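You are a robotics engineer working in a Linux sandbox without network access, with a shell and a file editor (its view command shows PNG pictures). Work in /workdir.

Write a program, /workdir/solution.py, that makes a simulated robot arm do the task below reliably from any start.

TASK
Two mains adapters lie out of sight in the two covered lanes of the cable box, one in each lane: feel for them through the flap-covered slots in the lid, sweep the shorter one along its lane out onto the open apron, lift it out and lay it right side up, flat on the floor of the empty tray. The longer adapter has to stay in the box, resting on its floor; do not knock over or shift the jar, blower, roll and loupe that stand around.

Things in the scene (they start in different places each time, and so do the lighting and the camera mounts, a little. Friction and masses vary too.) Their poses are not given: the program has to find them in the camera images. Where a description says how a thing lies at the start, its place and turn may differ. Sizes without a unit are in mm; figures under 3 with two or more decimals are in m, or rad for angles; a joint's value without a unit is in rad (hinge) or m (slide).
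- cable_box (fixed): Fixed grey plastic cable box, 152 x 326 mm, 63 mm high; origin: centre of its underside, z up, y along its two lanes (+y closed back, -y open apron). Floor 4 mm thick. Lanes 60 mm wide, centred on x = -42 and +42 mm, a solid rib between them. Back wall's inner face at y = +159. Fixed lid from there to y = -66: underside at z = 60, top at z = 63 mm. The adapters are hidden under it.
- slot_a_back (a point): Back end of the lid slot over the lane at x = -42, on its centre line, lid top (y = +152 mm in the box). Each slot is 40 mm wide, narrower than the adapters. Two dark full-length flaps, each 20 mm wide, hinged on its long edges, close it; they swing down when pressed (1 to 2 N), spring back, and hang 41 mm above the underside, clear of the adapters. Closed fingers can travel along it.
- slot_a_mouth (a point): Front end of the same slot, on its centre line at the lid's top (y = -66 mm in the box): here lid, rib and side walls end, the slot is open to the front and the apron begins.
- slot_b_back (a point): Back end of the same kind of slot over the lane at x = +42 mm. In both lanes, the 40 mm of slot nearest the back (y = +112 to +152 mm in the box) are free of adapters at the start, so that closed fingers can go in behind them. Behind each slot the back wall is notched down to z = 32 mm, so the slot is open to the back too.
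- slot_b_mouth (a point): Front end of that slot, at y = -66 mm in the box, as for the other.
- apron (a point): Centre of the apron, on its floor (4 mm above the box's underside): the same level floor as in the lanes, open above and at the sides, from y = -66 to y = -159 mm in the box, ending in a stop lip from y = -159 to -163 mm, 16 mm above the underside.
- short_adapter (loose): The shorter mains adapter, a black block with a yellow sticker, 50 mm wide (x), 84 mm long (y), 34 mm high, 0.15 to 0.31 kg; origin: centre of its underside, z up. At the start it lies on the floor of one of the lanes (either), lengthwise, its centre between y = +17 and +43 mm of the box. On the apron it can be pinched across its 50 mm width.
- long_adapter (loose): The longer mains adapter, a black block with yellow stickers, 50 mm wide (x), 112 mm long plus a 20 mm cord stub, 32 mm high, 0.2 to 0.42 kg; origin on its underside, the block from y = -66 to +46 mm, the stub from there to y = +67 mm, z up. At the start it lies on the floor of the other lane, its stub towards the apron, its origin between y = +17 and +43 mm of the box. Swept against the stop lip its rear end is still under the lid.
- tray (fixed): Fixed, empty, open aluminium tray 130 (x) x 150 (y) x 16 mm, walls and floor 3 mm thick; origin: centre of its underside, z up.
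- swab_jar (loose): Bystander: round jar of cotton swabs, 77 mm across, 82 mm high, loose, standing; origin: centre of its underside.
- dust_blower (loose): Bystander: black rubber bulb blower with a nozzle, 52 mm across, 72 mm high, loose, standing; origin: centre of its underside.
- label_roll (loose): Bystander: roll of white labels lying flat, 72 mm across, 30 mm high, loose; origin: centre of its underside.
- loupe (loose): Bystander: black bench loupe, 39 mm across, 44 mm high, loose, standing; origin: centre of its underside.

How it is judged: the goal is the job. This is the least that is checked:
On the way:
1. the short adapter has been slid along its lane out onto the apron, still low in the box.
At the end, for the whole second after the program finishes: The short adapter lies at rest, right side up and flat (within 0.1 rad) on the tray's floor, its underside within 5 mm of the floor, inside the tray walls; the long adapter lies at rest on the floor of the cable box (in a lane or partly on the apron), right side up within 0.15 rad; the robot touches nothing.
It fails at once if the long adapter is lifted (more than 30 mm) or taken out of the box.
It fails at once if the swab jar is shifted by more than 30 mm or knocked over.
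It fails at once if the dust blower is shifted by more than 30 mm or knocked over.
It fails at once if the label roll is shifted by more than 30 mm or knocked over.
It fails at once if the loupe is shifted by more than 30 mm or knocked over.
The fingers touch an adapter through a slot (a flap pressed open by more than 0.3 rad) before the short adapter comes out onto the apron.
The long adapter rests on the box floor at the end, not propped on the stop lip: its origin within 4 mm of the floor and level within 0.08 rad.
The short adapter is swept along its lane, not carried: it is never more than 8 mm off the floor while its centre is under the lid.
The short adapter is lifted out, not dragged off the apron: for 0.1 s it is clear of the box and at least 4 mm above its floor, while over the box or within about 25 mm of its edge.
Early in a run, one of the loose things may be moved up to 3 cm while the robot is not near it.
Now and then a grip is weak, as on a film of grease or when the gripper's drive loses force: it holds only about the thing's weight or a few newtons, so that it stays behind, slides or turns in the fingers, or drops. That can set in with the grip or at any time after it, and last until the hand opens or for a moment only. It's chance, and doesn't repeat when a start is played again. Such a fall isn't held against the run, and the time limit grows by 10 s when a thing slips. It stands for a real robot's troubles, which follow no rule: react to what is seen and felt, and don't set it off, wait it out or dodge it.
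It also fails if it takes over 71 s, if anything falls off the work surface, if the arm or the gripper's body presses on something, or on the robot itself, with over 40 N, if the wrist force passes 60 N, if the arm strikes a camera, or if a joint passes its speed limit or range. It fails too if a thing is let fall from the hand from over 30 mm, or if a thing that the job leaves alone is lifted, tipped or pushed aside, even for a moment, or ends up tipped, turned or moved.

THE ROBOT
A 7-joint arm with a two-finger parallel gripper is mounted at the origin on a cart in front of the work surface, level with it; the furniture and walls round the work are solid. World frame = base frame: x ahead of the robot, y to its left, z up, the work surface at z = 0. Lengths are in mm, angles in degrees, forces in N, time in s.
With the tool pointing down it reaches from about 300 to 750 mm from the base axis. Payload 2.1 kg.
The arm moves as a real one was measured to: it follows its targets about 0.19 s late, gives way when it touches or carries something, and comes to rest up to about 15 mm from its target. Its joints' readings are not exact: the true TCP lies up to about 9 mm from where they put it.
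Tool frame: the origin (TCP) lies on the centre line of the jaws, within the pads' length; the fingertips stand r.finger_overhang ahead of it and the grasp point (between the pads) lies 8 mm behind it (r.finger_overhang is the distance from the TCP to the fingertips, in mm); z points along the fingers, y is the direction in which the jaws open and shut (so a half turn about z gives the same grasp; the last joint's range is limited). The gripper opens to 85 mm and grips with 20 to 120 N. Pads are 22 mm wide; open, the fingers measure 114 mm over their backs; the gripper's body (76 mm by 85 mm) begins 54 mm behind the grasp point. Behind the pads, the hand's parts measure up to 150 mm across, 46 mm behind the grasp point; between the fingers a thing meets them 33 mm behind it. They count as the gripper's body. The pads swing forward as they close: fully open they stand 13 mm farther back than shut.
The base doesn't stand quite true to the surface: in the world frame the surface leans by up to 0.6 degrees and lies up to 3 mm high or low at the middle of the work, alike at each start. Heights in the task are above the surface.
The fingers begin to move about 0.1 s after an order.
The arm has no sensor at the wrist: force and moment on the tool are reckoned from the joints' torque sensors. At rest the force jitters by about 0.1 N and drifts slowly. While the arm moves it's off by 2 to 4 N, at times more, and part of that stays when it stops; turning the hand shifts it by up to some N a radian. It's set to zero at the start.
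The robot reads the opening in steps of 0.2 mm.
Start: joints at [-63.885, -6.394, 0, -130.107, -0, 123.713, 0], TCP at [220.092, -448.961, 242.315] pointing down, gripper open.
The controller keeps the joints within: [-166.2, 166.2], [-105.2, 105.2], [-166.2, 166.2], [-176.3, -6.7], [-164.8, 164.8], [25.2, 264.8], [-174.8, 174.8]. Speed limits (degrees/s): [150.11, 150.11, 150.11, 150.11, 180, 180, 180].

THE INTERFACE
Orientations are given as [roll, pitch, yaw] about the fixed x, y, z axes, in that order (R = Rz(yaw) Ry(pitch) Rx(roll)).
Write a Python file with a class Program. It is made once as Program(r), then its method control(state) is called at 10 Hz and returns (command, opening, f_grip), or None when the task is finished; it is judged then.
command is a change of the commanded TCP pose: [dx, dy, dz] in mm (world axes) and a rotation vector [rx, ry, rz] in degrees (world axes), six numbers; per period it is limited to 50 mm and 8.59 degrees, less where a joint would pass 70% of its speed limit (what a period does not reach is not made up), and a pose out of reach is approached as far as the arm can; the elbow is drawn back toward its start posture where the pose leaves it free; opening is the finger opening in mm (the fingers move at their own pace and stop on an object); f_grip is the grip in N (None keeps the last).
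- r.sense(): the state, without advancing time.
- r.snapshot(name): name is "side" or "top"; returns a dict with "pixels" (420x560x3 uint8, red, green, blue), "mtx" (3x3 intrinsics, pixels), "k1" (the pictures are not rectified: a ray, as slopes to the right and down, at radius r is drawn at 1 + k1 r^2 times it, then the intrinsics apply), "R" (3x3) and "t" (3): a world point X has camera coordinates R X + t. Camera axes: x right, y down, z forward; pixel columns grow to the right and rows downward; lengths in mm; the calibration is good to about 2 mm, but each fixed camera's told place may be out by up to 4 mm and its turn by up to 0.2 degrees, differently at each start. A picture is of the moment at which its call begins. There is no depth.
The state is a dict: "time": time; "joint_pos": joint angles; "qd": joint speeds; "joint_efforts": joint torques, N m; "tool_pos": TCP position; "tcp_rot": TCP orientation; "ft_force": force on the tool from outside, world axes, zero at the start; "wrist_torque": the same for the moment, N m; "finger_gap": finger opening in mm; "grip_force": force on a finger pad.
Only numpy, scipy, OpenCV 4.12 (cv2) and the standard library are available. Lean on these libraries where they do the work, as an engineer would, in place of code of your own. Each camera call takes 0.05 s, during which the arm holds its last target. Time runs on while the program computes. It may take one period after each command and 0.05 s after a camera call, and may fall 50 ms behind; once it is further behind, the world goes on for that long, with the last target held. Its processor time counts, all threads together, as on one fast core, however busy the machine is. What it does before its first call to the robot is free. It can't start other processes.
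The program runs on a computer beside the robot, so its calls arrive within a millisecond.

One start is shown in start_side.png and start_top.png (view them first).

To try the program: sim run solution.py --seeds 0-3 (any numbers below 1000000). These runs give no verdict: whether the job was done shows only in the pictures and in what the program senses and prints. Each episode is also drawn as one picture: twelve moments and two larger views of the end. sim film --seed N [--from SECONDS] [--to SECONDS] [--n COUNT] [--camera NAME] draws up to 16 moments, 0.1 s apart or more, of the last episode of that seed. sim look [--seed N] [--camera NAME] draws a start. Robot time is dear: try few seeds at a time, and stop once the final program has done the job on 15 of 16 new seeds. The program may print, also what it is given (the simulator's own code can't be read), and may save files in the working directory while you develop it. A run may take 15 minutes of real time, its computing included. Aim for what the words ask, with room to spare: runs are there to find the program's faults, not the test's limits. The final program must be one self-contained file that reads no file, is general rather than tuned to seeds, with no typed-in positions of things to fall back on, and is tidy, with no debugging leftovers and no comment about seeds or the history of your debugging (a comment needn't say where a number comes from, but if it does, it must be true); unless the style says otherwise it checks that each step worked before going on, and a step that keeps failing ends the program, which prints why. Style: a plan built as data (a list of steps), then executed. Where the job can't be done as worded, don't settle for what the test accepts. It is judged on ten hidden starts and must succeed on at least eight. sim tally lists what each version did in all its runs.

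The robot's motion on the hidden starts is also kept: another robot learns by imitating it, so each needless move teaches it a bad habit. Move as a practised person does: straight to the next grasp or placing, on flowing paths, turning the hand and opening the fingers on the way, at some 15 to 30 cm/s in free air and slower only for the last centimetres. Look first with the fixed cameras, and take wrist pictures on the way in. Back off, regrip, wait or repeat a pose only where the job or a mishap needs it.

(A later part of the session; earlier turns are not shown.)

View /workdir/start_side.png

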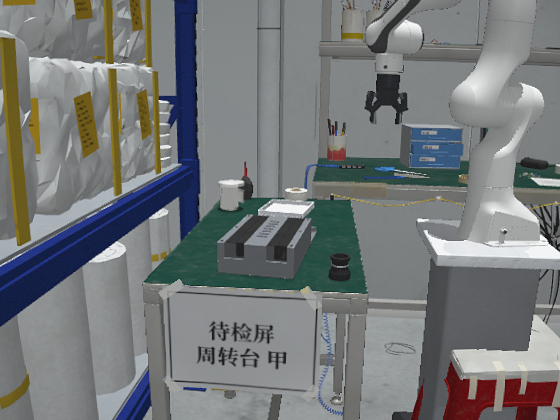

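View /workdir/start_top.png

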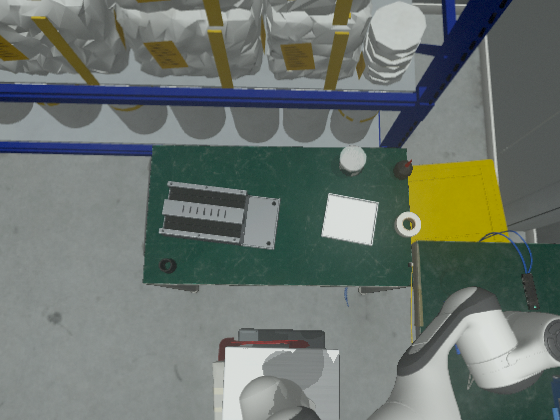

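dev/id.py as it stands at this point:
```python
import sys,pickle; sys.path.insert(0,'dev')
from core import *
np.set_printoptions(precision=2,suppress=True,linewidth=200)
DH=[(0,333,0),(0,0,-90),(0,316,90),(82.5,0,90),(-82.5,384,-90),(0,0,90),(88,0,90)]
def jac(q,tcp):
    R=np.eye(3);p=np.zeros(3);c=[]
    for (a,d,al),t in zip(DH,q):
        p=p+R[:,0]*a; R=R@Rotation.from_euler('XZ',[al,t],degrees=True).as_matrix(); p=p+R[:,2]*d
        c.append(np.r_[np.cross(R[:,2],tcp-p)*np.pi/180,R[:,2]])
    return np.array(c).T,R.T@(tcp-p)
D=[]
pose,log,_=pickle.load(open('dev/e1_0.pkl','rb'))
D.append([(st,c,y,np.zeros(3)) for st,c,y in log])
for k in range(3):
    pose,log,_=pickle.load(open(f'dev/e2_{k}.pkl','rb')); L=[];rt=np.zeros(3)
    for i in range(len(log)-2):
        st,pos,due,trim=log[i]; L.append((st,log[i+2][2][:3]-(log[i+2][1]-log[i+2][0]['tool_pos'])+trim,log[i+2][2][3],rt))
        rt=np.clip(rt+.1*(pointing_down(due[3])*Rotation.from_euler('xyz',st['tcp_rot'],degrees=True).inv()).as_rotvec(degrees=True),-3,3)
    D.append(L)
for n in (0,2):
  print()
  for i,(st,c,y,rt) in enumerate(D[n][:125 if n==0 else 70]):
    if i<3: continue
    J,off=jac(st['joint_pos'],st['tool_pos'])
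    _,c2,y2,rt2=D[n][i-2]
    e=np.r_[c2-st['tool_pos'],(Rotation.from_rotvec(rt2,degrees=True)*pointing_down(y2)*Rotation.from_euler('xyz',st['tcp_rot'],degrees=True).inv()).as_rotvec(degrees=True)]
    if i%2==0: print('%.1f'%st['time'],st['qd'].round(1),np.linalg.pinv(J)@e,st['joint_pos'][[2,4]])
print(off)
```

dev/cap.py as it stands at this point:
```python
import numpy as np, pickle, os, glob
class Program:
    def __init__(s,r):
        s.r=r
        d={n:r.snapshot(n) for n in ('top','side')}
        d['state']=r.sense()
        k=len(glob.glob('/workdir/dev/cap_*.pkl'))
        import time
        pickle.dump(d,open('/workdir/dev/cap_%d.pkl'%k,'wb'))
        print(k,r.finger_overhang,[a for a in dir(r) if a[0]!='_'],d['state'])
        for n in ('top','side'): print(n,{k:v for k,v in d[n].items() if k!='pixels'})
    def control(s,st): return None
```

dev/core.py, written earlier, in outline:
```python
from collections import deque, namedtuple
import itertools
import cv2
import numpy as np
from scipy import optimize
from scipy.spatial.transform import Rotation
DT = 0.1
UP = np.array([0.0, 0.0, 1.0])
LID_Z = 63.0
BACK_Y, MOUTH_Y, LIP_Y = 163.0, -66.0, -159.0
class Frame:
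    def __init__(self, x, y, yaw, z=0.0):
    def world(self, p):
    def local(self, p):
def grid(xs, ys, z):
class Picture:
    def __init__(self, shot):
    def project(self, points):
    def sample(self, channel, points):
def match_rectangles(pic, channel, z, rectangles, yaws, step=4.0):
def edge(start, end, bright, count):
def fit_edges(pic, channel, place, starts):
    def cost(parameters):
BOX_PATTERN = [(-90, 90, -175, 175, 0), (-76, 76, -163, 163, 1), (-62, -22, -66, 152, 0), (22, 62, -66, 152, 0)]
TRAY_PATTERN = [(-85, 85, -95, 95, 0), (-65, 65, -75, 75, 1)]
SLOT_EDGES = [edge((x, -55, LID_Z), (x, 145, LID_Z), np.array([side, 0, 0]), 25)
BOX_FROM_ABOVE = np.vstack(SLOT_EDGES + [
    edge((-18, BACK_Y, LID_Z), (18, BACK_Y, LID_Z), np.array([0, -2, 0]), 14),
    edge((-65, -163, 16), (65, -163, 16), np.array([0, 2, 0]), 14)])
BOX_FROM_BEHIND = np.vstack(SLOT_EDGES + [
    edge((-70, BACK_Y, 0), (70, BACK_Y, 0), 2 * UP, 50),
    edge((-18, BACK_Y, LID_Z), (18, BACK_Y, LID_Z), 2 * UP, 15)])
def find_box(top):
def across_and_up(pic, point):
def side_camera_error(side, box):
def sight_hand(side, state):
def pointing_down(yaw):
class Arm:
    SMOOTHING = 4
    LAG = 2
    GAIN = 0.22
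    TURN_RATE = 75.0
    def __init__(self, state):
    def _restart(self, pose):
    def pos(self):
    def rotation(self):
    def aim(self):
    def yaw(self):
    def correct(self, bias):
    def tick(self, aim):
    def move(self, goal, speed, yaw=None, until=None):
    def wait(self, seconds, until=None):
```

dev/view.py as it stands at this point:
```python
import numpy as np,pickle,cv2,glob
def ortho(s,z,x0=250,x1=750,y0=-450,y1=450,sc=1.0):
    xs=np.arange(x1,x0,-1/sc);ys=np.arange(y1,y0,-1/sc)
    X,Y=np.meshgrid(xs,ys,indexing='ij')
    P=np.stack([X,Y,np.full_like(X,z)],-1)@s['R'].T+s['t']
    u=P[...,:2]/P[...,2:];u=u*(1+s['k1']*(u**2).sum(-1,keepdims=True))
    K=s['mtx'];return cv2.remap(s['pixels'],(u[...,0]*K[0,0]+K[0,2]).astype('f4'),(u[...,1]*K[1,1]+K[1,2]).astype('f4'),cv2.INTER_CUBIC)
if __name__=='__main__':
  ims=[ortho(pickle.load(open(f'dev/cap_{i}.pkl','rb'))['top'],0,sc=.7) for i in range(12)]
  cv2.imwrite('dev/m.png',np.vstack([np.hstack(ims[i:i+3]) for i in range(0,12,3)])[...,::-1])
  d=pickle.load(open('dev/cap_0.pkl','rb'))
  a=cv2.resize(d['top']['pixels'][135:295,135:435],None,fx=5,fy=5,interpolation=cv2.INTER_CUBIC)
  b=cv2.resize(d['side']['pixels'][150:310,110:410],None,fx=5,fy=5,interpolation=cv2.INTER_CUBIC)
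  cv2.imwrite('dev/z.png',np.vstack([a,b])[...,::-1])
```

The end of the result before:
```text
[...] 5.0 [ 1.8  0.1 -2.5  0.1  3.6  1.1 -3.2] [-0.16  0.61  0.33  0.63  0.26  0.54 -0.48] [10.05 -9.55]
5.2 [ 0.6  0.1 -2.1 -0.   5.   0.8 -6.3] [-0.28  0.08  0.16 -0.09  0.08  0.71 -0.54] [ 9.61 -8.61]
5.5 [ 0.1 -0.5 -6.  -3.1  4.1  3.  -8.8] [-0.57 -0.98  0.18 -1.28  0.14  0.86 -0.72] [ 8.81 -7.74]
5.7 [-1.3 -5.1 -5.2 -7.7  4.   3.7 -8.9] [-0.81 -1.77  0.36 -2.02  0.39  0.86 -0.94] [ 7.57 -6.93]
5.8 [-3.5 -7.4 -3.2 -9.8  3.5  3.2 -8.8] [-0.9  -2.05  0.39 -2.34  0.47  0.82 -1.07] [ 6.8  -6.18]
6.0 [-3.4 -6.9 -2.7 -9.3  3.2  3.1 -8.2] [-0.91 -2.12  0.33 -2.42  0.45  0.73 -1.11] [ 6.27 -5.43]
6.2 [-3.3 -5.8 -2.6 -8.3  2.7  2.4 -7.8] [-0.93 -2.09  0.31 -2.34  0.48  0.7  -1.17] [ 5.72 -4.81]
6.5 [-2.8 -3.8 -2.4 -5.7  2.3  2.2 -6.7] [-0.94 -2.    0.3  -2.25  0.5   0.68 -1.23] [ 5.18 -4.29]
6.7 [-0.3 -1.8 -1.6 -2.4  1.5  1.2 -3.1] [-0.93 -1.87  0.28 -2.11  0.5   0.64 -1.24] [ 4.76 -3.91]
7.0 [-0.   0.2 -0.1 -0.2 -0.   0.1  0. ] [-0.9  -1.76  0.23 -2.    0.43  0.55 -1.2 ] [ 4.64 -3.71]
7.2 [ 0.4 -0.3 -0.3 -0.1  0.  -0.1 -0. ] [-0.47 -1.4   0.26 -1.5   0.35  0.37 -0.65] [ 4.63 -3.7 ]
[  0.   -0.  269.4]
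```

```bash
cd /workdir; sed -i '/^for n in (0,2)/,$d' dev/id.py; cat >> dev/id.py <<'E'
Wt=np.array([1,1,1,5,5,5.])
for w in (.03,.1,.3):
 for sel in ([0,1,2,3],[0],[1],[2],[3]):
  A=[];b=[]
  for n in sel:
    L=D[n]; s=np.zeros(7)
    for i in range(1,len(L)-1):
      st,c,y,rt=L[i]; s=np.clip(s+(st['joint_pos']-L[i-1][0]['joint_pos'])/w,-1,1)
      if i<4 or np.linalg.norm(st['ft_force'])>9 or max(L[k][0]['time']-L[k-1][0]['time'] for k in range(i-2,i+1))>.12: continue
      J,_=jac(st['joint_pos'],st['tool_pos']); _,c2,y2,rt2=L[i-1]
      e=np.r_[c2-st['tool_pos'],(Rotation.from_rotvec(rt2,degrees=True)*pointing_down(y2)*Rotation.from_euler('xyz',st['tcp_rot'],degrees=True).inv()).as_rotvec(degrees=True)]
      acc=(L[i+1][0]['qd']-L[i-1][0]['qd'])/.2
      A.append(Wt[:,None]*np.hstack([J*s,J*st['qd']/10,J,J*acc/100]));b.append(e*Wt)
  A=np.vstack(A);b=np.concatenate(b); x=np.linalg.solve(A.T@A+5*np.eye(28),A.T@b)
  print(w,sel,'rms',(A@x-b).reshape(-1,6).std(0)); print(x.reshape(4,7)[:4 if len(sel)>1 else 1])
E
python3 dev/id.py
```

```text
0.03 [0, 1, 2, 3] rms [4.22 3.04 3.69 1.77 2.46 1.53]
[[ 0.24  0.16 -0.02  0.32  0.44  0.38  0.56]
 [ 0.88  1.59  0.83  1.34  0.97  1.25  1.  ]
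 [-0.11 -0.56 -0.17 -0.36  0.12  0.13 -0.3 ]
 [ 0.44  1.27  0.42  0.82 -0.12  0.03 -0.35]]
0.03 [0] rms [2.98 2.3  2.89 1.49 1.71 0.99]
[[0.31 0.17 0.16 0.06 0.26 0.52 0.56]]
0.03 [1] rms [3.78 3.2  3.67 2.06 2.14 1.65]
[[ 0.2   0.2  -0.25  0.49  0.6   0.36  0.38]]
0.03 [2] rms [3.57 3.11 3.89 1.97 1.88 1.72]
[[ 0.3   0.26 -0.1   0.32  0.61 -0.21  0.56]]
0.03 [3] rms [4.09 2.91 3.61 1.29 2.24 1.42]
[[ 0.21  0.19 -0.1   0.51  0.29  0.65  0.52]]
0.1 [0, 1, 2, 3] rms [4.24 3.28 3.72 1.81 2.5  1.54]
[[ 0.21  0.16 -0.04  0.3   0.43  0.38  0.54]
 [ 0.91  1.59  0.83  1.35  0.98  1.24  1.  ]
 [-0.11 -0.56 -0.18 -0.37  0.12  0.13 -0.3 ]
 [ 0.51  1.27  0.35  0.83 -0.05  0.03 -0.31]]
0.1 [0] rms [2.96 2.39 2.92 1.53 1.71 1.05]
[[0.31 0.16 0.13 0.06 0.25 0.54 0.54]]
0.1 [1] rms [3.73 3.47 3.73 2.19 2.16 1.58]
[[ 0.15  0.2  -0.47  0.45  0.57  0.23  0.36]]
0.1 [2] rms [3.52 3.4  3.87 2.02 1.89 1.71]
[[ 0.27  0.26 -0.11  0.31  0.57 -0.24  0.54]]
0.1 [3] rms [4.09 3.15 3.74 1.35 2.27 1.37]
[[ 0.18  0.2  -0.12  0.49  0.26  0.52  0.49]]
0.3 [0, 1, 2, 3] rms [4.23 3.55 3.73 1.9  2.52 1.57]
[[ 0.16  0.18 -0.1   0.29  0.39  0.37  0.5 ]
 [ 0.96  1.58  0.86  1.36  1.01  1.23  1.02]
 [-0.11 -0.56 -0.22 -0.38  0.14  0.15 -0.32]
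 [ 0.61  1.26  0.28  0.82  0.06  0.06 -0.24]]
0.3 [0] rms [2.99 2.46 2.92 1.53 1.71 1.11]
[[0.29 0.18 0.17 0.04 0.25 0.55 0.53]]
0.3 [1] rms [3.68 3.73 3.74 2.38 2.15 1.54]
[[ 0.11  0.2  -0.59  0.43  0.48  0.12  0.33]]
0.3 [2] rms [3.55 3.83 3.76 2.16 1.8  1.63]
[[ 0.18  0.3  -0.12  0.32  0.4  -0.19  0.45]]
0.3 [3] rms [4.03 3.11 3.94 1.46 2.37 1.35]
[[ 0.13  0.2  -0.6   0.5   0.15  0.26  0.39]]
```

```bash
cd /workdir; sed -i '/^Wt=/,$d' dev/id.py; cat >> dev/id.py <<'E'
Wt=np.array([1,1,1,5,5,5.])
for w in (.02,.1,.3):
 for sel in ([0,1,2,3],[0],[1],[2],[3]):
  A=[];b=[]
  for n in sel:
    L=D[n]; s=np.zeros(7); rows={}
    for i in range(1,len(L)-1):
      st,c,y,rt=L[i]; s=np.clip(s+(st['joint_pos']-L[i-1][0]['joint_pos'])/w,-1,1)
      if i<4 or np.linalg.norm(st['ft_force'])>9 or max(L[k][0]['time']-L[k-1][0]['time'] for k in range(i-1,i+1))>.12: continue
      J,_=jac(st['joint_pos'],st['tool_pos']); _,c2,y2,rt2=L[i]
      e=np.r_[c2-st['tool_pos'],(Rotation.from_rotvec(rt2,degrees=True)*pointing_down(y2)*Rotation.from_euler('xyz',st['tcp_rot'],degrees=True).inv()).as_rotvec(degrees=True)]
      acc=(L[i+1][0]['qd']-L[i-1][0]['qd'])/.2
      rows[i]=Wt[:,None]*np.c_[J*s,J*st['qd']/10,J,J*acc/100,e]
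      if i-5 in rows:
        d=rows[i]-rows[i-5]; A.append(d[:,:-1]); b.append(d[:,-1])
  A=np.vstack(A);b=np.concatenate(b); x=np.linalg.solve(A.T@A+5*np.eye(28),A.T@b)
  print(w,sel,'rms',(A@x-b).reshape(-1,6).std(0)); print(x.reshape(4,7)[:4 if len(sel)>1 else 1])
E
python3 dev/id.py | head -30
python3 - <<'E'
import pickle,numpy as np
np.set_printoptions(precision=2,suppress=True,linewidth=200)
pose,log,_=pickle.load(open('/workdir/dev/e2_1.pkl','rb'))
for st,*_ in log[30:72]: print('%.2f'%st['time'],st['joint_pos'],st['qd'].round(1),st['joint_efforts'])
E
```

```text
0.02 [0, 1, 2, 3] rms [3.95 4.32 4.31 2.15 2.06 2.03]
[[ 0.22  0.04  0.06  0.13  0.14  0.05  0.14]
 [ 1.49  2.03  1.6   1.89  1.57  1.94  1.83]
 [-0.27  1.16 -1.23  0.84  0.33  0.18 -0.72]
 [ 1.71  2.39  1.91  1.46  0.94  1.66  1.31]]
0.02 [0] rms [3.86 2.3  3.01 1.59 1.67 1.88]
[[ 0.12  0.07  0.    0.07  0.14 -0.01  0.3 ]]
0.02 [1] rms [3.61 5.13 4.67 2.54 2.15 1.79]
[[ 0.21  0.09 -0.12  0.3   0.55  0.16  0.16]]
0.02 [2] rms [4.16 4.46 4.79 2.27 1.96 2.24]
[[0.31 0.03 0.1  0.25 0.25 0.3  0.29]]
0.02 [3] rms [3.32 4.35 4.19 1.97 1.88 1.74]
[[ 0.27  0.04  0.09  0.11 -0.   -0.17  0.14]]
0.1 [0, 1, 2, 3] rms [3.9  4.67 4.33 2.21 2.05 1.88]
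[[ 0.13  0.02  0.06  0.12  0.07  0.02  0.07]
 [ 1.53  2.05  1.6   1.9   1.62  1.95  1.84]
 [-0.17  1.17 -1.32  0.75  0.29  0.3  -0.66]
 [ 1.73  2.4   1.83  1.47  0.98  1.66  1.33]]
0.1 [0] rms [3.82 2.33 3.09 1.61 1.67 2.02]
[[ 0.11  0.   -0.03  0.05  0.13 -0.07  0.14]]
0.1 [1] rms [3.57 5.63 4.67 2.71 2.13 1.57]
[[0.1  0.05 0.01 0.24 0.37 0.1  0.17]]
0.1 [2] rms [4.11 5.15 4.74 2.34 1.97 1.92]
[[0.2  0.05 0.09 0.28 0.19 0.3  0.26]]
0.1 [3] rms [3.27 4.77 4.22 2.04 1.9  1.48]
[[ 0.18 -0.01  0.07  0.08 -0.07  0.35  0.09]]
0.3 [0, 1, 2, 3] rms [3.88 4.78 4.3  2.23 2.01 1.78]
[[ 0.05  0.03  0.11  0.17 -0.02 -0.01  0.02]
 [ 1.57  2.06  1.57  1.9   1.67  1.96  1.85]
 [ 0.03  1.11 -1.46  0.73  0.3   0.31 -0.58]
3.15 [  -6.18   23.3    23.29 -113.98  -11.62  135.98   34.25] [ 21.9  19.7 -11.   16.4  -4.1  -0.2   8.8] [  0.08 -38.85   4.24  22.33  -0.04   2.     0.43]
3.25 [  -4.13   25.08   22.17 -112.58  -11.93  135.98   35.04] [ 19.   15.9 -11.3  11.9  -2.2   0.1   6.9] [ -0.83 -39.98   3.68  22.29  -0.15   2.09   0.44]
3.35 [  -2.4    26.46   21.06 -111.57  -12.06  135.98   35.57] [ 15.6  11.9 -11.2   8.6  -0.4  -0.    3.5] [ -0.43 -40.95   4.11  22.44  -0.1    2.43   0.34]
3.45 [  -1.04   27.45   19.98 -110.88  -12.06  135.98   35.78] [ 11.7   8.  -10.5   5.5  -0.    0.    0.9] [ -0.59 -41.62   3.85  22.48  -0.01   2.62   0.36]
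3.55 [  -0.01   28.06   19.   -110.45  -12.06  135.98   35.81] [ 9.   4.4 -9.4  3.2  0.  -0.1 -0. ] [ -0.36 -42.08   3.86  22.65   0.13   2.8    0.51]
3.70 [   1.14   28.44   17.8  -110.07  -12.06  135.98   35.81] [ 5.8  1.  -5.9  1.6 -0.1 -0.  -0.2] [ -0.04 -42.78   3.83  23.18   0.61   3.11   0.4 ]
3.80 [   1.72   28.46   17.22 -109.96  -12.06  135.98   35.81] [ 6.   0.  -5.7  0.8  0.1 -0.  -0.1] [  0.73 -42.79   4.39  23.12   0.84   3.23   0.31]
3.90 [   2.37   28.47   16.59 -109.89  -12.06  135.98   35.81] [ 7.   0.4 -6.6  0.3  0.1 -0.2 -0.1] [ -0.05 -41.88   3.35  22.51   1.22   3.25   0.4 ]
4.00 [   3.09   28.56   15.91 -109.89  -12.06  136.04   35.81] [ 7.4  1.9 -7.1  0.1  0.1  2.   0. ] [ -0.09 -41.2    2.98  21.76   1.35   3.15   0.39]
4.10 [   3.85   28.86   15.21 -109.89  -11.97  136.44   35.81] [ 7.7  4.3 -7.2 -0.2  1.7  5.6 -0.2] [ -0.31 -40.82   2.74  21.09   1.36   3.13   0.37]
4.20 [   4.6    29.35   14.46 -109.89  -11.84  137.05   35.81] [ 7.1  4.5 -7.7  0.1  1.6  5.6 -0.2] [  0.9  -41.16   3.95  21.3    1.51   3.51   0.28]
4.30 [   5.25   29.77   13.75 -109.89  -11.62  137.66   35.81] [ 6.2  4.1 -6.8 -0.   2.5  7.1 -0. ] [  0.97 -39.89   3.65  20.06   1.45   3.15   0.22]
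4.40 [   5.86   30.22   13.09 -109.89  -11.38  138.43   35.81] [ 6.   4.9 -6.5  0.2  2.4  8.4  0.1] [  0.51 -40.07   3.03  20.04   1.4    2.98   0.2 ]
4.50 [   6.44   30.75   12.47 -109.89  -11.12  139.26   35.81] [ 5.9  5.8 -5.8 -0.1  2.7  7.9 -0. ] [  0.56 -39.74   2.82  19.16   1.38   2.78   0.11]
4.60 [   7.02   31.4    11.91 -109.89  -10.83  140.05   35.81] [ 5.8  7.4 -5.2 -0.   3.1  7.6  0.1] [  0.23 -41.02   2.64  19.73   1.32   2.95   0.04]
4.70 [   7.58   32.19   11.38 -109.89  -10.53  140.85   35.81] [ 5.4  7.9 -5.1  0.2  2.7  7.9 -0.1] [ -0.01 -42.47   2.35  20.14   1.37   3.05   0.05]
4.80 [   8.08   32.9    10.9  -109.89  -10.25  141.57   35.81] [ 4.4  5.9 -4.7  0.   2.6  6.  -0. ] [  0.42 -43.03   2.89  20.24   1.36   3.06  -0.15]
4.95 [   8.64   33.44   10.32 -109.89   -9.84  142.16   35.8 ] [ 2.8  1.2 -2.9  0.   2.1  1.7 -0.4] [  0.37 -43.84   2.94  20.28   1.36   3.03  -0.32]
5.05 [   8.87   33.47   10.05 -109.89   -9.55  142.26   35.63] [ 1.8  0.1 -2.5  0.1  3.6  1.1 -3.2] [  0.19 -43.53   2.42  19.84   1.35   2.98  -0.27]
5.15 [   9.02   33.47    9.82 -109.89   -9.11  142.36   35.21] [ 1.4  0.2 -2.3 -0.   4.9  1.  -5.2] [ -0.89 -43.7    1.04  19.37   1.26   3.01  -0.25]
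5.25 [   9.11   33.47    9.61 -109.89   -8.61  142.44   34.62] [ 0.6  0.1 -2.1 -0.   5.   0.8 -6.3] [ -1.7  -44.74   0.41  19.57   1.1    3.18  -0.23]
5.35 [   9.12   33.47    9.32 -109.95   -8.15  142.58   33.92] [-0.1 -0.  -4.1 -1.2  4.1  1.9 -7.8] [ -2.46 -45.51  -0.13  19.16   1.12   3.05  -0.29]
5.45 [   9.12   33.46    8.81 -110.15   -7.74  142.84   33.09] [ 0.1 -0.5 -6.  -3.1  4.1  3.  -8.8] [ -3.07 -46.79  -0.21  19.15   1.17   2.98  -0.18]
5.55 [   9.12   33.3     8.17 -110.58   -7.33  143.18   32.19] [-0.  -2.8 -6.5 -5.7  4.   3.7 -9. ] [ -3.63 -47.47  -0.38  19.92   1.21   3.33  -0.14]
5.65 [   9.06   32.92    7.57 -111.27   -6.93  143.56   31.29] [-1.3 -5.1 -5.2 -7.7  4.   3.7 -8.9] [ -2.71 -46.86   0.54  19.08   1.2    2.97  -0.25]
5.75 [   8.85   32.34    7.14 -112.12   -6.55  143.93   30.41] [-2.7 -6.8 -3.8 -9.   3.7  3.6 -8.9] [ -3.6  -45.98  -0.67  18.74   1.13   2.79  -0.15]
5.85 [   8.53   31.63    6.8  -113.07   -6.18  144.27   29.52] [-3.5 -7.4 -3.2 -9.8  3.5  3.2 -8.8] [ -3.82 -46.82  -1.15  19.68   1.14   3.11  -0.19]
5.95 [   8.17   30.87    6.51 -114.05   -5.8   144.6    28.64] [-4.  -7.5 -2.3 -9.7  3.   3.5 -9.2] [ -2.95 -45.77  -0.62  19.28   0.93   2.91  -0.2 ]
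6.05 [   7.82   30.16    6.27 -115.01   -5.43  144.94   27.78] [-3.4 -6.9 -2.7 -9.3  3.2  3.1 -8.2] [ -3.32 -45.19  -0.87  18.97   1.08   2.96  -0.25]
6.15 [   7.5    29.5     6.   -115.93   -5.1   145.24   26.98] [-3.  -6.3 -2.8 -9.   3.1  2.8 -7.9] [ -3.76 -45.07  -1.37  19.05   1.12   2.89  -0.18]
6.25 [   7.18   28.89    5.72 -116.8    -4.81  145.52   26.19] [-3.3 -5.8 -2.6 -8.3  2.7  2.4 -7.8] [ -3.17 -44.31  -0.96  18.74   1.04   2.86  -0.18]
6.35 [   6.85   28.36    5.44 -117.59   -4.54  145.77   25.41] [-3.4 -5.1 -2.9 -7.4  2.5  3.  -7.8] [ -3.08 -43.74  -1.16  18.69   1.04   2.88  -0.25]
6.45 [   6.54   27.92    5.18 -118.26   -4.29  146.04   24.68] [-2.8 -3.8 -2.4 -5.7  2.3  2.2 -6.7] [ -2.53 -42.93  -0.73  17.98   1.05   2.62  -0.19]
6.55 [   6.32   27.59    4.95 -118.76   -4.08  146.24   24.1 ] [-1.7 -2.5 -2.1 -4.1  1.9  1.9 -5.3] [ -2.79 -42.94  -1.15  18.07   1.08   2.69  -0.12]
6.65 [   6.23   27.37    4.76 -119.09   -3.91  146.38   23.69] [-0.3 -1.8 -1.6 -2.4  1.5  1.2 -3.1] [ -2.46 -42.19  -1.05  17.28   1.01   2.31  -0.18]
6.85 [   6.23   27.24    4.64 -119.31   -3.72  146.55   23.39] [-0.1 -0.   0.  -0.1  0.1  0.1 -0.4] [ -2.52 -42.77  -1.34  17.64   1.14   2.52  -0.12]
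6.95 [   6.23   27.24    4.64 -119.31   -3.71  146.55   23.39] [-0.   0.2 -0.1 -0.2 -0.   0.1  0. ] [ -1.66 -42.71  -0.82  17.81   1.04   2.5   -0.24]
7.05 [   6.24   27.24    4.64 -119.31   -3.7   146.55   23.39] [ 0.1 -0.  -0.1 -0.2 -0.2 -0.  -0.2] [ -0.53 -43.05  -0.14  18.42   1.13   2.53  -0.21]
7.15 [   6.28   27.22    4.63 -119.31   -3.7   146.55   23.39] [ 0.4 -0.3 -0.3 -0.1  0.  -0.1 -0. ] [  0.99 -44.08   1.01  19.36   1.2    2.39  -0.05]
7.25 [   6.41   27.13    4.56 -119.32   -3.7   146.54   23.39] [ 2.1 -1.4 -1.1 -0.   0.1 -1.1 -0.1] [  1.87 -46.44   2.14  21.26   1.3    2.39   0.06]
7.35 [   6.68   26.81    4.51 -119.32   -3.67  146.17   23.39] [ 3.4 -5.8  0.1 -0.1  1.  -6.8 -0.1] [  2.35 -48.48   2.6   23.21   1.36   2.44   0.2 ]
7.45 [   7.12   25.91    4.51 -119.31   -3.49  144.96   23.39] [  5.2 -11.4  -0.4   0.4   0.2 -17.2   0.9] [  1.82 -49.61   2.22  25.84   1.49   3.29   0.46]
```

```bash
cd /workdir; sim run dev/cap.py --seeds 12-35 | grep -c ran; cat > dev/a6.py <<'E'
import sys,pickle; sys.path.insert(0,'dev')
from core import *
np.set_printoptions(precision=0,suppress=True,linewidth=250)
for k in range(3):
  pose,log,shots=pickle.load(open(f'dev/e2_{k}.pkl','rb')); B=Frame(*pose)
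  for n,c,st,t in shots:
   if c!='top': continue
   p=Picture(t)
   if n=='start': print('lid',np.median(p.sample(t['pixels'],B.world(grid([-10,0,10],np.arange(115,150,4),63))),(0,1)),'flap',np.median(p.sample(t['pixels'],B.world(grid([-50,-34,34,50],np.arange(-50,150,4),63))),(0,1)))
   else:
    x=42*np.sign(B.local(st['tool_pos'])[0]); print(n,np.median(p.sample(p.white,B.world(grid(np.arange(x-5,x+6),np.arange(-110,70,5),37))),0))
np.set_printoptions(precision=1)
JAR=[(-55,55,-55,55,0),(-36,36,-18,18,1),(-18,18,-36,36,1),(-28,28,-28,28,1)]
for i in range(36):
    d=pickle.load(open(f'dev/cap_{i}.pkl','rb')); top,side=Picture(d['top']),Picture(d['side'])
    B,s,c=find_box(top); e,c2=side_camera_error(side,B); ts,T=match_rectangles(top,top.white,16,TRAY_PATTERN,np.arange(-90,90,6))
    js,J=match_rectangles(top,top.white,78,JAR,[0]); J=np.r_[J[:2],0]
    lid=np.median(top.sample(top.white,B.world(grid([-10,0,10],np.arange(115,150,4),63))));fl=np.median(top.sample(top.white,B.world(grid([-50,-34,34,50],np.arange(-50,150,4),63))))
    print(i,B.origin[:2],round(B.yaw),round(s),round(c),e,round(c2),'lv',round(lid),round(fl),'tray',np.array(T),round(ts),B.local([*T[:2],0])[:2],'jar',J[:2],round(js),B.local(J)[:2],Frame(*T).local(J)[:2])
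E
python3 dev/a6.py
```

```text
24
lid [168. 170. 167.] flap [47. 47. 45.]
in [85. 86. 86. 85. 87. 86. 86. 86. 87. 86. 86. 85. 86. 85. 85. 47. 30. 32. 10. 11. 10.  8. 12. 13. 11. 36. 36. 36. 35. 34. 34. 35. 36. 33. 32. 32.]
pushed [ 85.  85.  87.  85.  86.  86.  70.  30.  36.  10.   6.  15.  12.  10.  10.  14.  33.  35.  34.  33.  40.  50.  50.  55.  59.  62.  66.  81. 171. 194. 179. 193. 202. 206. 208. 210.]
in [84. 84. 83. 84. 84. 83. 84. 84. 84. 84. 84. 85. 84. 83. 84. 83. 83. 84. 84. 70. 21. 33. 35. 37. 36. 36. 38. 37. 37. 36. 34. 34. 36. 35. 34. 35.]
pushed [ 83.  83.  84.  84.  83.  84.  83.  83.  84.  83.  83.  84.  58.  26.  34.  35.  37.  34.  37.  39.  36.  38.  54.  42.  49.  53.  58.  62. 105. 212. 209. 206. 209. 214. 216. 217.]
lid [143. 152. 150.] flap [42. 43. 42.]
in [134. 133. 133. 134. 134. 133. 133. 133. 130. 113. 107. 112. 109. 113. 113. 109. 108. 110. 111. 108. 115.  71.  47.  55.  55.  53.  52.  52.  52.  52.  50.  48.  48.  49.  45.  43.]
pushed [135. 135. 136. 135. 135. 134. 135. 135. 132. 114. 103. 103.  99.  44.  49.  51.  49.  44.  54.  63.  66.  68.  69.  80. 180. 190. 200. 207. 208. 208. 208. 208. 208. 208. 208. 206.]
in [130. 130. 130. 130. 129. 130. 130. 129. 117.  99.  55.  77.  72.  60.  57.  52.  35.  51.  11.   0.   0.   0.   1.   0.   1.  46.  55.  50.  48.  46.  51.  47.  40.  41.  39.  40.]
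pushed [131. 130. 130. 130. 130. 102.  55.  24.   0.   0.   1.   0.   0.   0.  30.  51.  46.  41.  40.  52.  59.  63.  65.  69. 123. 206. 206. 207. 206. 206. 207. 206. 200. 205. 202. 201.]
lid [136. 142. 145.] flap [46. 47. 46.]
in [99. 85. 85. 85. 85. 85. 84. 84. 84. 84. 84. 85. 83. 84. 84. 83. 84. 84. 84. 83. 84. 73. 38. 54. 56. 58. 57. 60. 60. 61. 58. 57. 56. 59. 58. 51.]
pushed [101.  87.  87.  86.  86.  86.  86.  86.  86.  86.  85.  85.  66.  49.  54.  55.  57.  58.  61.  60.  63.  65.  68.  70. 102. 185. 145. 167. 179. 185. 188. 189. 190. 191. 191. 190.]
in [122. 107.  87.  83.  83.  82.  83.  83.  83.  83.  83.  84.  83.  83.  82.  51.  38.  23.   1.   6.   9.   3.   6.   4.  26.  40.  41.  40.  44.  45.  40.  39.  41.  37.  41.  66.]
pushed [123. 108.  87.  84.  83.  84.  84.  76.  49.  38.   2.   0.   5.   5.   2.   3.  21.  55.  54.  50.  55.  57.  61.  64.  80. 184. 174. 181. 191. 196. 198. 199. 199. 198. 197. 200.]
0 [556.5 200.5] 3 72 76 [-3.4 -0.7 -7.7] 58 lv 150 51 tray [446. -92.  18.] 185 [-125.7 -286.2] jar [ 482. -340.] 119 [-102.8 -535.8] [ -42.4 -247. ]
1 [496.6  74. ] 13 84 82 [2.  0.2 2. ] 66 lv 149 47 tray [ 422. -208.  -12.] 154 [-135.3 -258.4] jar [ 506. -336.] 119 [ -81.8 -401.8] [ 108.8 -107.7]
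2 [527.8 123.5] 2 98 100 [0.1 0.  1.1] 66 lv 175 51 tray [ 458. -152.   -6.] 176 [ -81.3 -272.3] jar [ 682. -120.] 125 [ 143.8 -249.8] [219.4  55.2]
3 [530.3 212. ] -6 85 85 [ 5.   0.9 -4. ] 48 lv 150 43 tray [ 494. -136.   12.] 171 [   1.7 -349.9] jar [638. -88.] 132 [ 139.6 -286.5] [150.8  17. ]
4 [559.8 195.4] -12 84 92 [ 0.1  0.  -7.1] 54 lv 167 45 tray [ 534. -140.   18.] 164 [  43.1 -333.6] jar [ 538. -340.] 130 [  87.8 -528.6] [ -58.  -191.4]
5 [561.4 112.6] -6 97 94 [ 1.1  0.2 -1.7] 75 lv 166 45 tray [ 506. -216.   -6.] 170 [ -19.2 -332.7] jar [ 526. -344.] 127 [  14.7 -457.8] [  33.3 -125.2]
6 [602.9 141.6] 3 80 76 [-1.2 -0.3 -2.2] 62 lv 155 54 tray [ 450. -136.   -6.] 143 [-165.8 -270.1] jar [ 642. -100.] 112 [  27.7 -243.2] [187.2  55.9]
7 [610.5  59.5] -10 77 77 [-0.3 -0.1 -1.6] 51 lv 143 41 tray [ 434. -196.    6.] 174 [-129.8 -282.1] jar [ 654. -184.] 136 [  84.8 -232.4] [220.  -11.1]
8 [525.5 166.2] 2 104 103 [-0.7 -0.1  3.9] 73 lv 180 49 tray [ 534. -200.   -6.] 173 [  -1.9 -366.3] jar [ 506. -344.] 124 [ -34.  -509.5] [ -12.8 -146.1]
9 [460.5 135. ] 8 105 100 [-1.6 -0.1 -7.5] 80 lv 174 46 tray [ 530. -192.   -6.] 172 [  24.5 -333.4] jar [ 538. -340.] 124 [  12.3 -481.1] [  23.4 -146.4]
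10 [614.5 100.1] 5 73 74 [ 1.2  0.3 -4.8] 46 lv 153 58 tray [ 438. -196.    0.] 162 [-201. -280.] jar [ 662. -196.] 145 [  22.2 -299. ] [224.   0.]
11 [507.9  66.1] -13 66 72 [12.2  1.9  0.8] 28 lv 136 45 tray [ 574. -212.    6.] 161 [ 129.1 -255. ] jar [ 482. -344.] 117 [  70.4 -404.8] [-105.3 -121.7]
12 [610.1 207.8] 14 73 77 [ 4.8  1.  -1. ] 67 lv 149 46 tray [ 466. -104.   12.] 170 [-214.3 -268.5] jar [ 670. -144.] 126 [ -25.7 -356. ] [191.2 -81.5]
13 [486.   70.2] -9 89 87 [ 1.5  0.2 -0.4] 61 lv 153 44 tray [ 534. -208.    0.] 184 [  92.2 -266.8] jar [ 538. -340.] 133 [ 117.4 -396.5] [   4. -132.]
14 [580.3 180.1] -7 80 75 [-3.9 -0.8 -0.8] 62 lv 151 56 tray [ 498. -200.    0.] 155 [ -35.9 -387.2] jar [ 638. -100.] 141 [  91.  -271.1] [140. 100.]
15 [550.1 123.4] -13 90 88 [-1.4 -0.2 -3.3] 51 lv 165 56 tray [ 434. -188.   -6.] 142 [ -42.6 -329.6] jar [ 514. -340.] 117 [  69.7 -459.5] [  95.5 -142.8]
16 [597.  104.2] -4 70 70 [0.8 0.2 2.5] 42 lv 139 50 tray [ 418. -228.    0.] 137 [-156.1 -343.6] jar [ 662. -196.] 113 [  85.2 -295.1] [244.  32.]
17 [511.1 151.6] 7 84 87 [-0.6 -0.1 -1.4] 73 lv 155 44 tray [ 466. -176.    6.] 166 [ -82.2 -320.3] jar [ 642. -168.] 150 [  93.6 -332.4] [175.9 -10.4]
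18 [612.1   3.1] -2 88 86 [ 3.   0.6 -0.9] 62 lv 162 48 tray [ 434. -244.    6.] 175 [-169.8 -252.9] jar [ 582. -228.] 143 [ -22.5 -232. ] [148.9   0.4]
19 [568.1  53.1] 10 72 71 [ 2.8  0.5 -1.2] 50 lv 141 52 tray [ 434. -220.  -18.] 177 [-178.7 -246.2] jar [ 518. -332.] 119 [-115.  -370.9] [114.5 -80.6]
20 [588.   57.1] 1 62 63 [ 5.8  1.1 -0.4] 59 lv 126 46 tray [ 430. -192.   12.] 102 [-161.  -247.2] jar [ 662. -192.] 137 [  71. -250.] [226.9 -48.2]
21 [520.  170.7] 7 75 74 [-7.3 -1.  -1.9] 86 lv 152 57 tray [ 478. -132.   12.] 158 [ -80.8 -294.8] jar [ 510. -340.] 124 [ -75.9 -505.2] [ -11.9 -210.1]
22 [566.1 138.9] 5 92 92 [-0.3 -0.1 -2. ] 53 lv 171 51 tray [ 490. -216.    6.] 181 [-108.9 -346.2] jar [ 658. -112.] 145 [  68.1 -258.4] [178.   85.9]
23 [582.1 128.7] -2 62 71 [ 0.4  0.1 -4.1] 50 lv 132 38 tray [ 490. -208.   -6.] 146 [ -82.3 -339.2] jar [ 538. -344.] 119 [ -30.4 -473.7] [  62.  -130.2]
24 [444.9 203.4] 0 106 104 [4.2 0.2 4.5] 79 lv 176 46 tray [ 518. -136.  -18.] 155 [  71.9 -339.7] jar [ 650. -192.] 127 [ 203.6 -396.2] [142.8 -12.5]
25 [549.3 161.8] -4 72 74 [ 2.5  0.5 -2.5] 54 lv 149 51 tray [ 486. -128.    6.] 130 [ -45.1 -293.2] jar [ 654. -172.] 129 [ 125.4 -326.6] [162.5 -61.3]
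26 [543.1 163.2] -1 79 80 [ 2.1  0.4 -4.1] 67 lv 153 52 tray [ 482. -132.    0.] 162 [ -56.  -296.2] jar [ 518. -340.] 123 [ -16.5 -503.6] [  36. -208.]
27 [552.8  65.1] -5 86 83 [-6.5 -1.1 -5.5] 69 lv 153 45 tray [ 638. -208.    6.] 155 [ 108.6 -264.7] jar [ 490. -344.] 114 [ -27. -413.] [-161.4 -119.8]
28 [496.4 155.5] -13 91 87 [-0.5 -0.1 -3. ] 49 lv 152 46 tray [ 510. -204.  -12.] 178 [  95.8 -346.7] jar [ 506. -336.] 126 [ 122.2 -476.1] [  23.5 -129.9]
29 [548.8  63.8] -6 84 80 [ 3.6  0.6 -5.9] 45 lv 151 47 tray [ 422. -236.   12.] 179 [ -92.1 -312.2] jar [ 646. -156.] 146 [ 121.4 -207.4] [235.7  31.7]
30 [511.1 149.8] -9 71 71 [ 9.5  1.6 -1.2] 57 lv 138 46 tray [ 598. -180.   -6.] 152 [ 138.8 -311.6] jar [622. -32.] 142 [ 138.7 -161.6] [  8.4 149.7]
31 [603.5  40.9] -1 94 96 [-7.7 -1.7 -0.3] 61 lv 163 43 tray [ 466. -220.   -6.] 174 [-133.7 -262.8] jar [ 550. -340.] 123 [ -48.  -381.6] [  96.1 -110.6]
32 [505.8  87.5] -5 89 86 [-0.1 -0.  -2.1] 56 lv 157 46 tray [ 466. -188.   -6.] 168 [ -14.8 -277.9] jar [ 542. -336.] 126 [  74.3 -418.5] [  91.1 -139.2]
33 [478.7 158.1] 0 79 78 [-2.7 -0.3 -3.8] 50 lv 140 43 tray [ 482. -160.  -12.] 169 [   1.4 -318.1] jar [ 642. -120.] 137 [ 161.6 -279. ] [148.2  72.4]
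34 [466.7 152.8] 4 78 78 [-0.  -0.  -1.3] 55 lv 155 59 tray [ 574. -200.   12.] 139 [  80.7 -359.8] jar [ 506. -348.] 103 [   1.8 -502.3] [ -97.3 -130.6]
35 [585.2  62.1] -11 75 77 [-0.9 -0.2 -4.3] 48 lv 155 55 tray [ 422. -228.    0.] 140 [-103.3 -316.4] jar [ 630. -192.] 121 [  93.6 -240.4] [208.  36.]
```

```bash
cd /workdir; python3 - <<'E'
import sys,pickle; sys.path.insert(0,'dev')
from view import *
ims=[ortho(pickle.load(open(f'dev/cap_{i}.pkl','rb'))['top'],0,sc=.52) for i in range(12,36)]
cv2.imwrite('dev/m.png',np.vstack([np.hstack(ims[i:i+4]) for i in range(0,24,4)])[...,::-1])
E
```

View /workdir/dev/m.png

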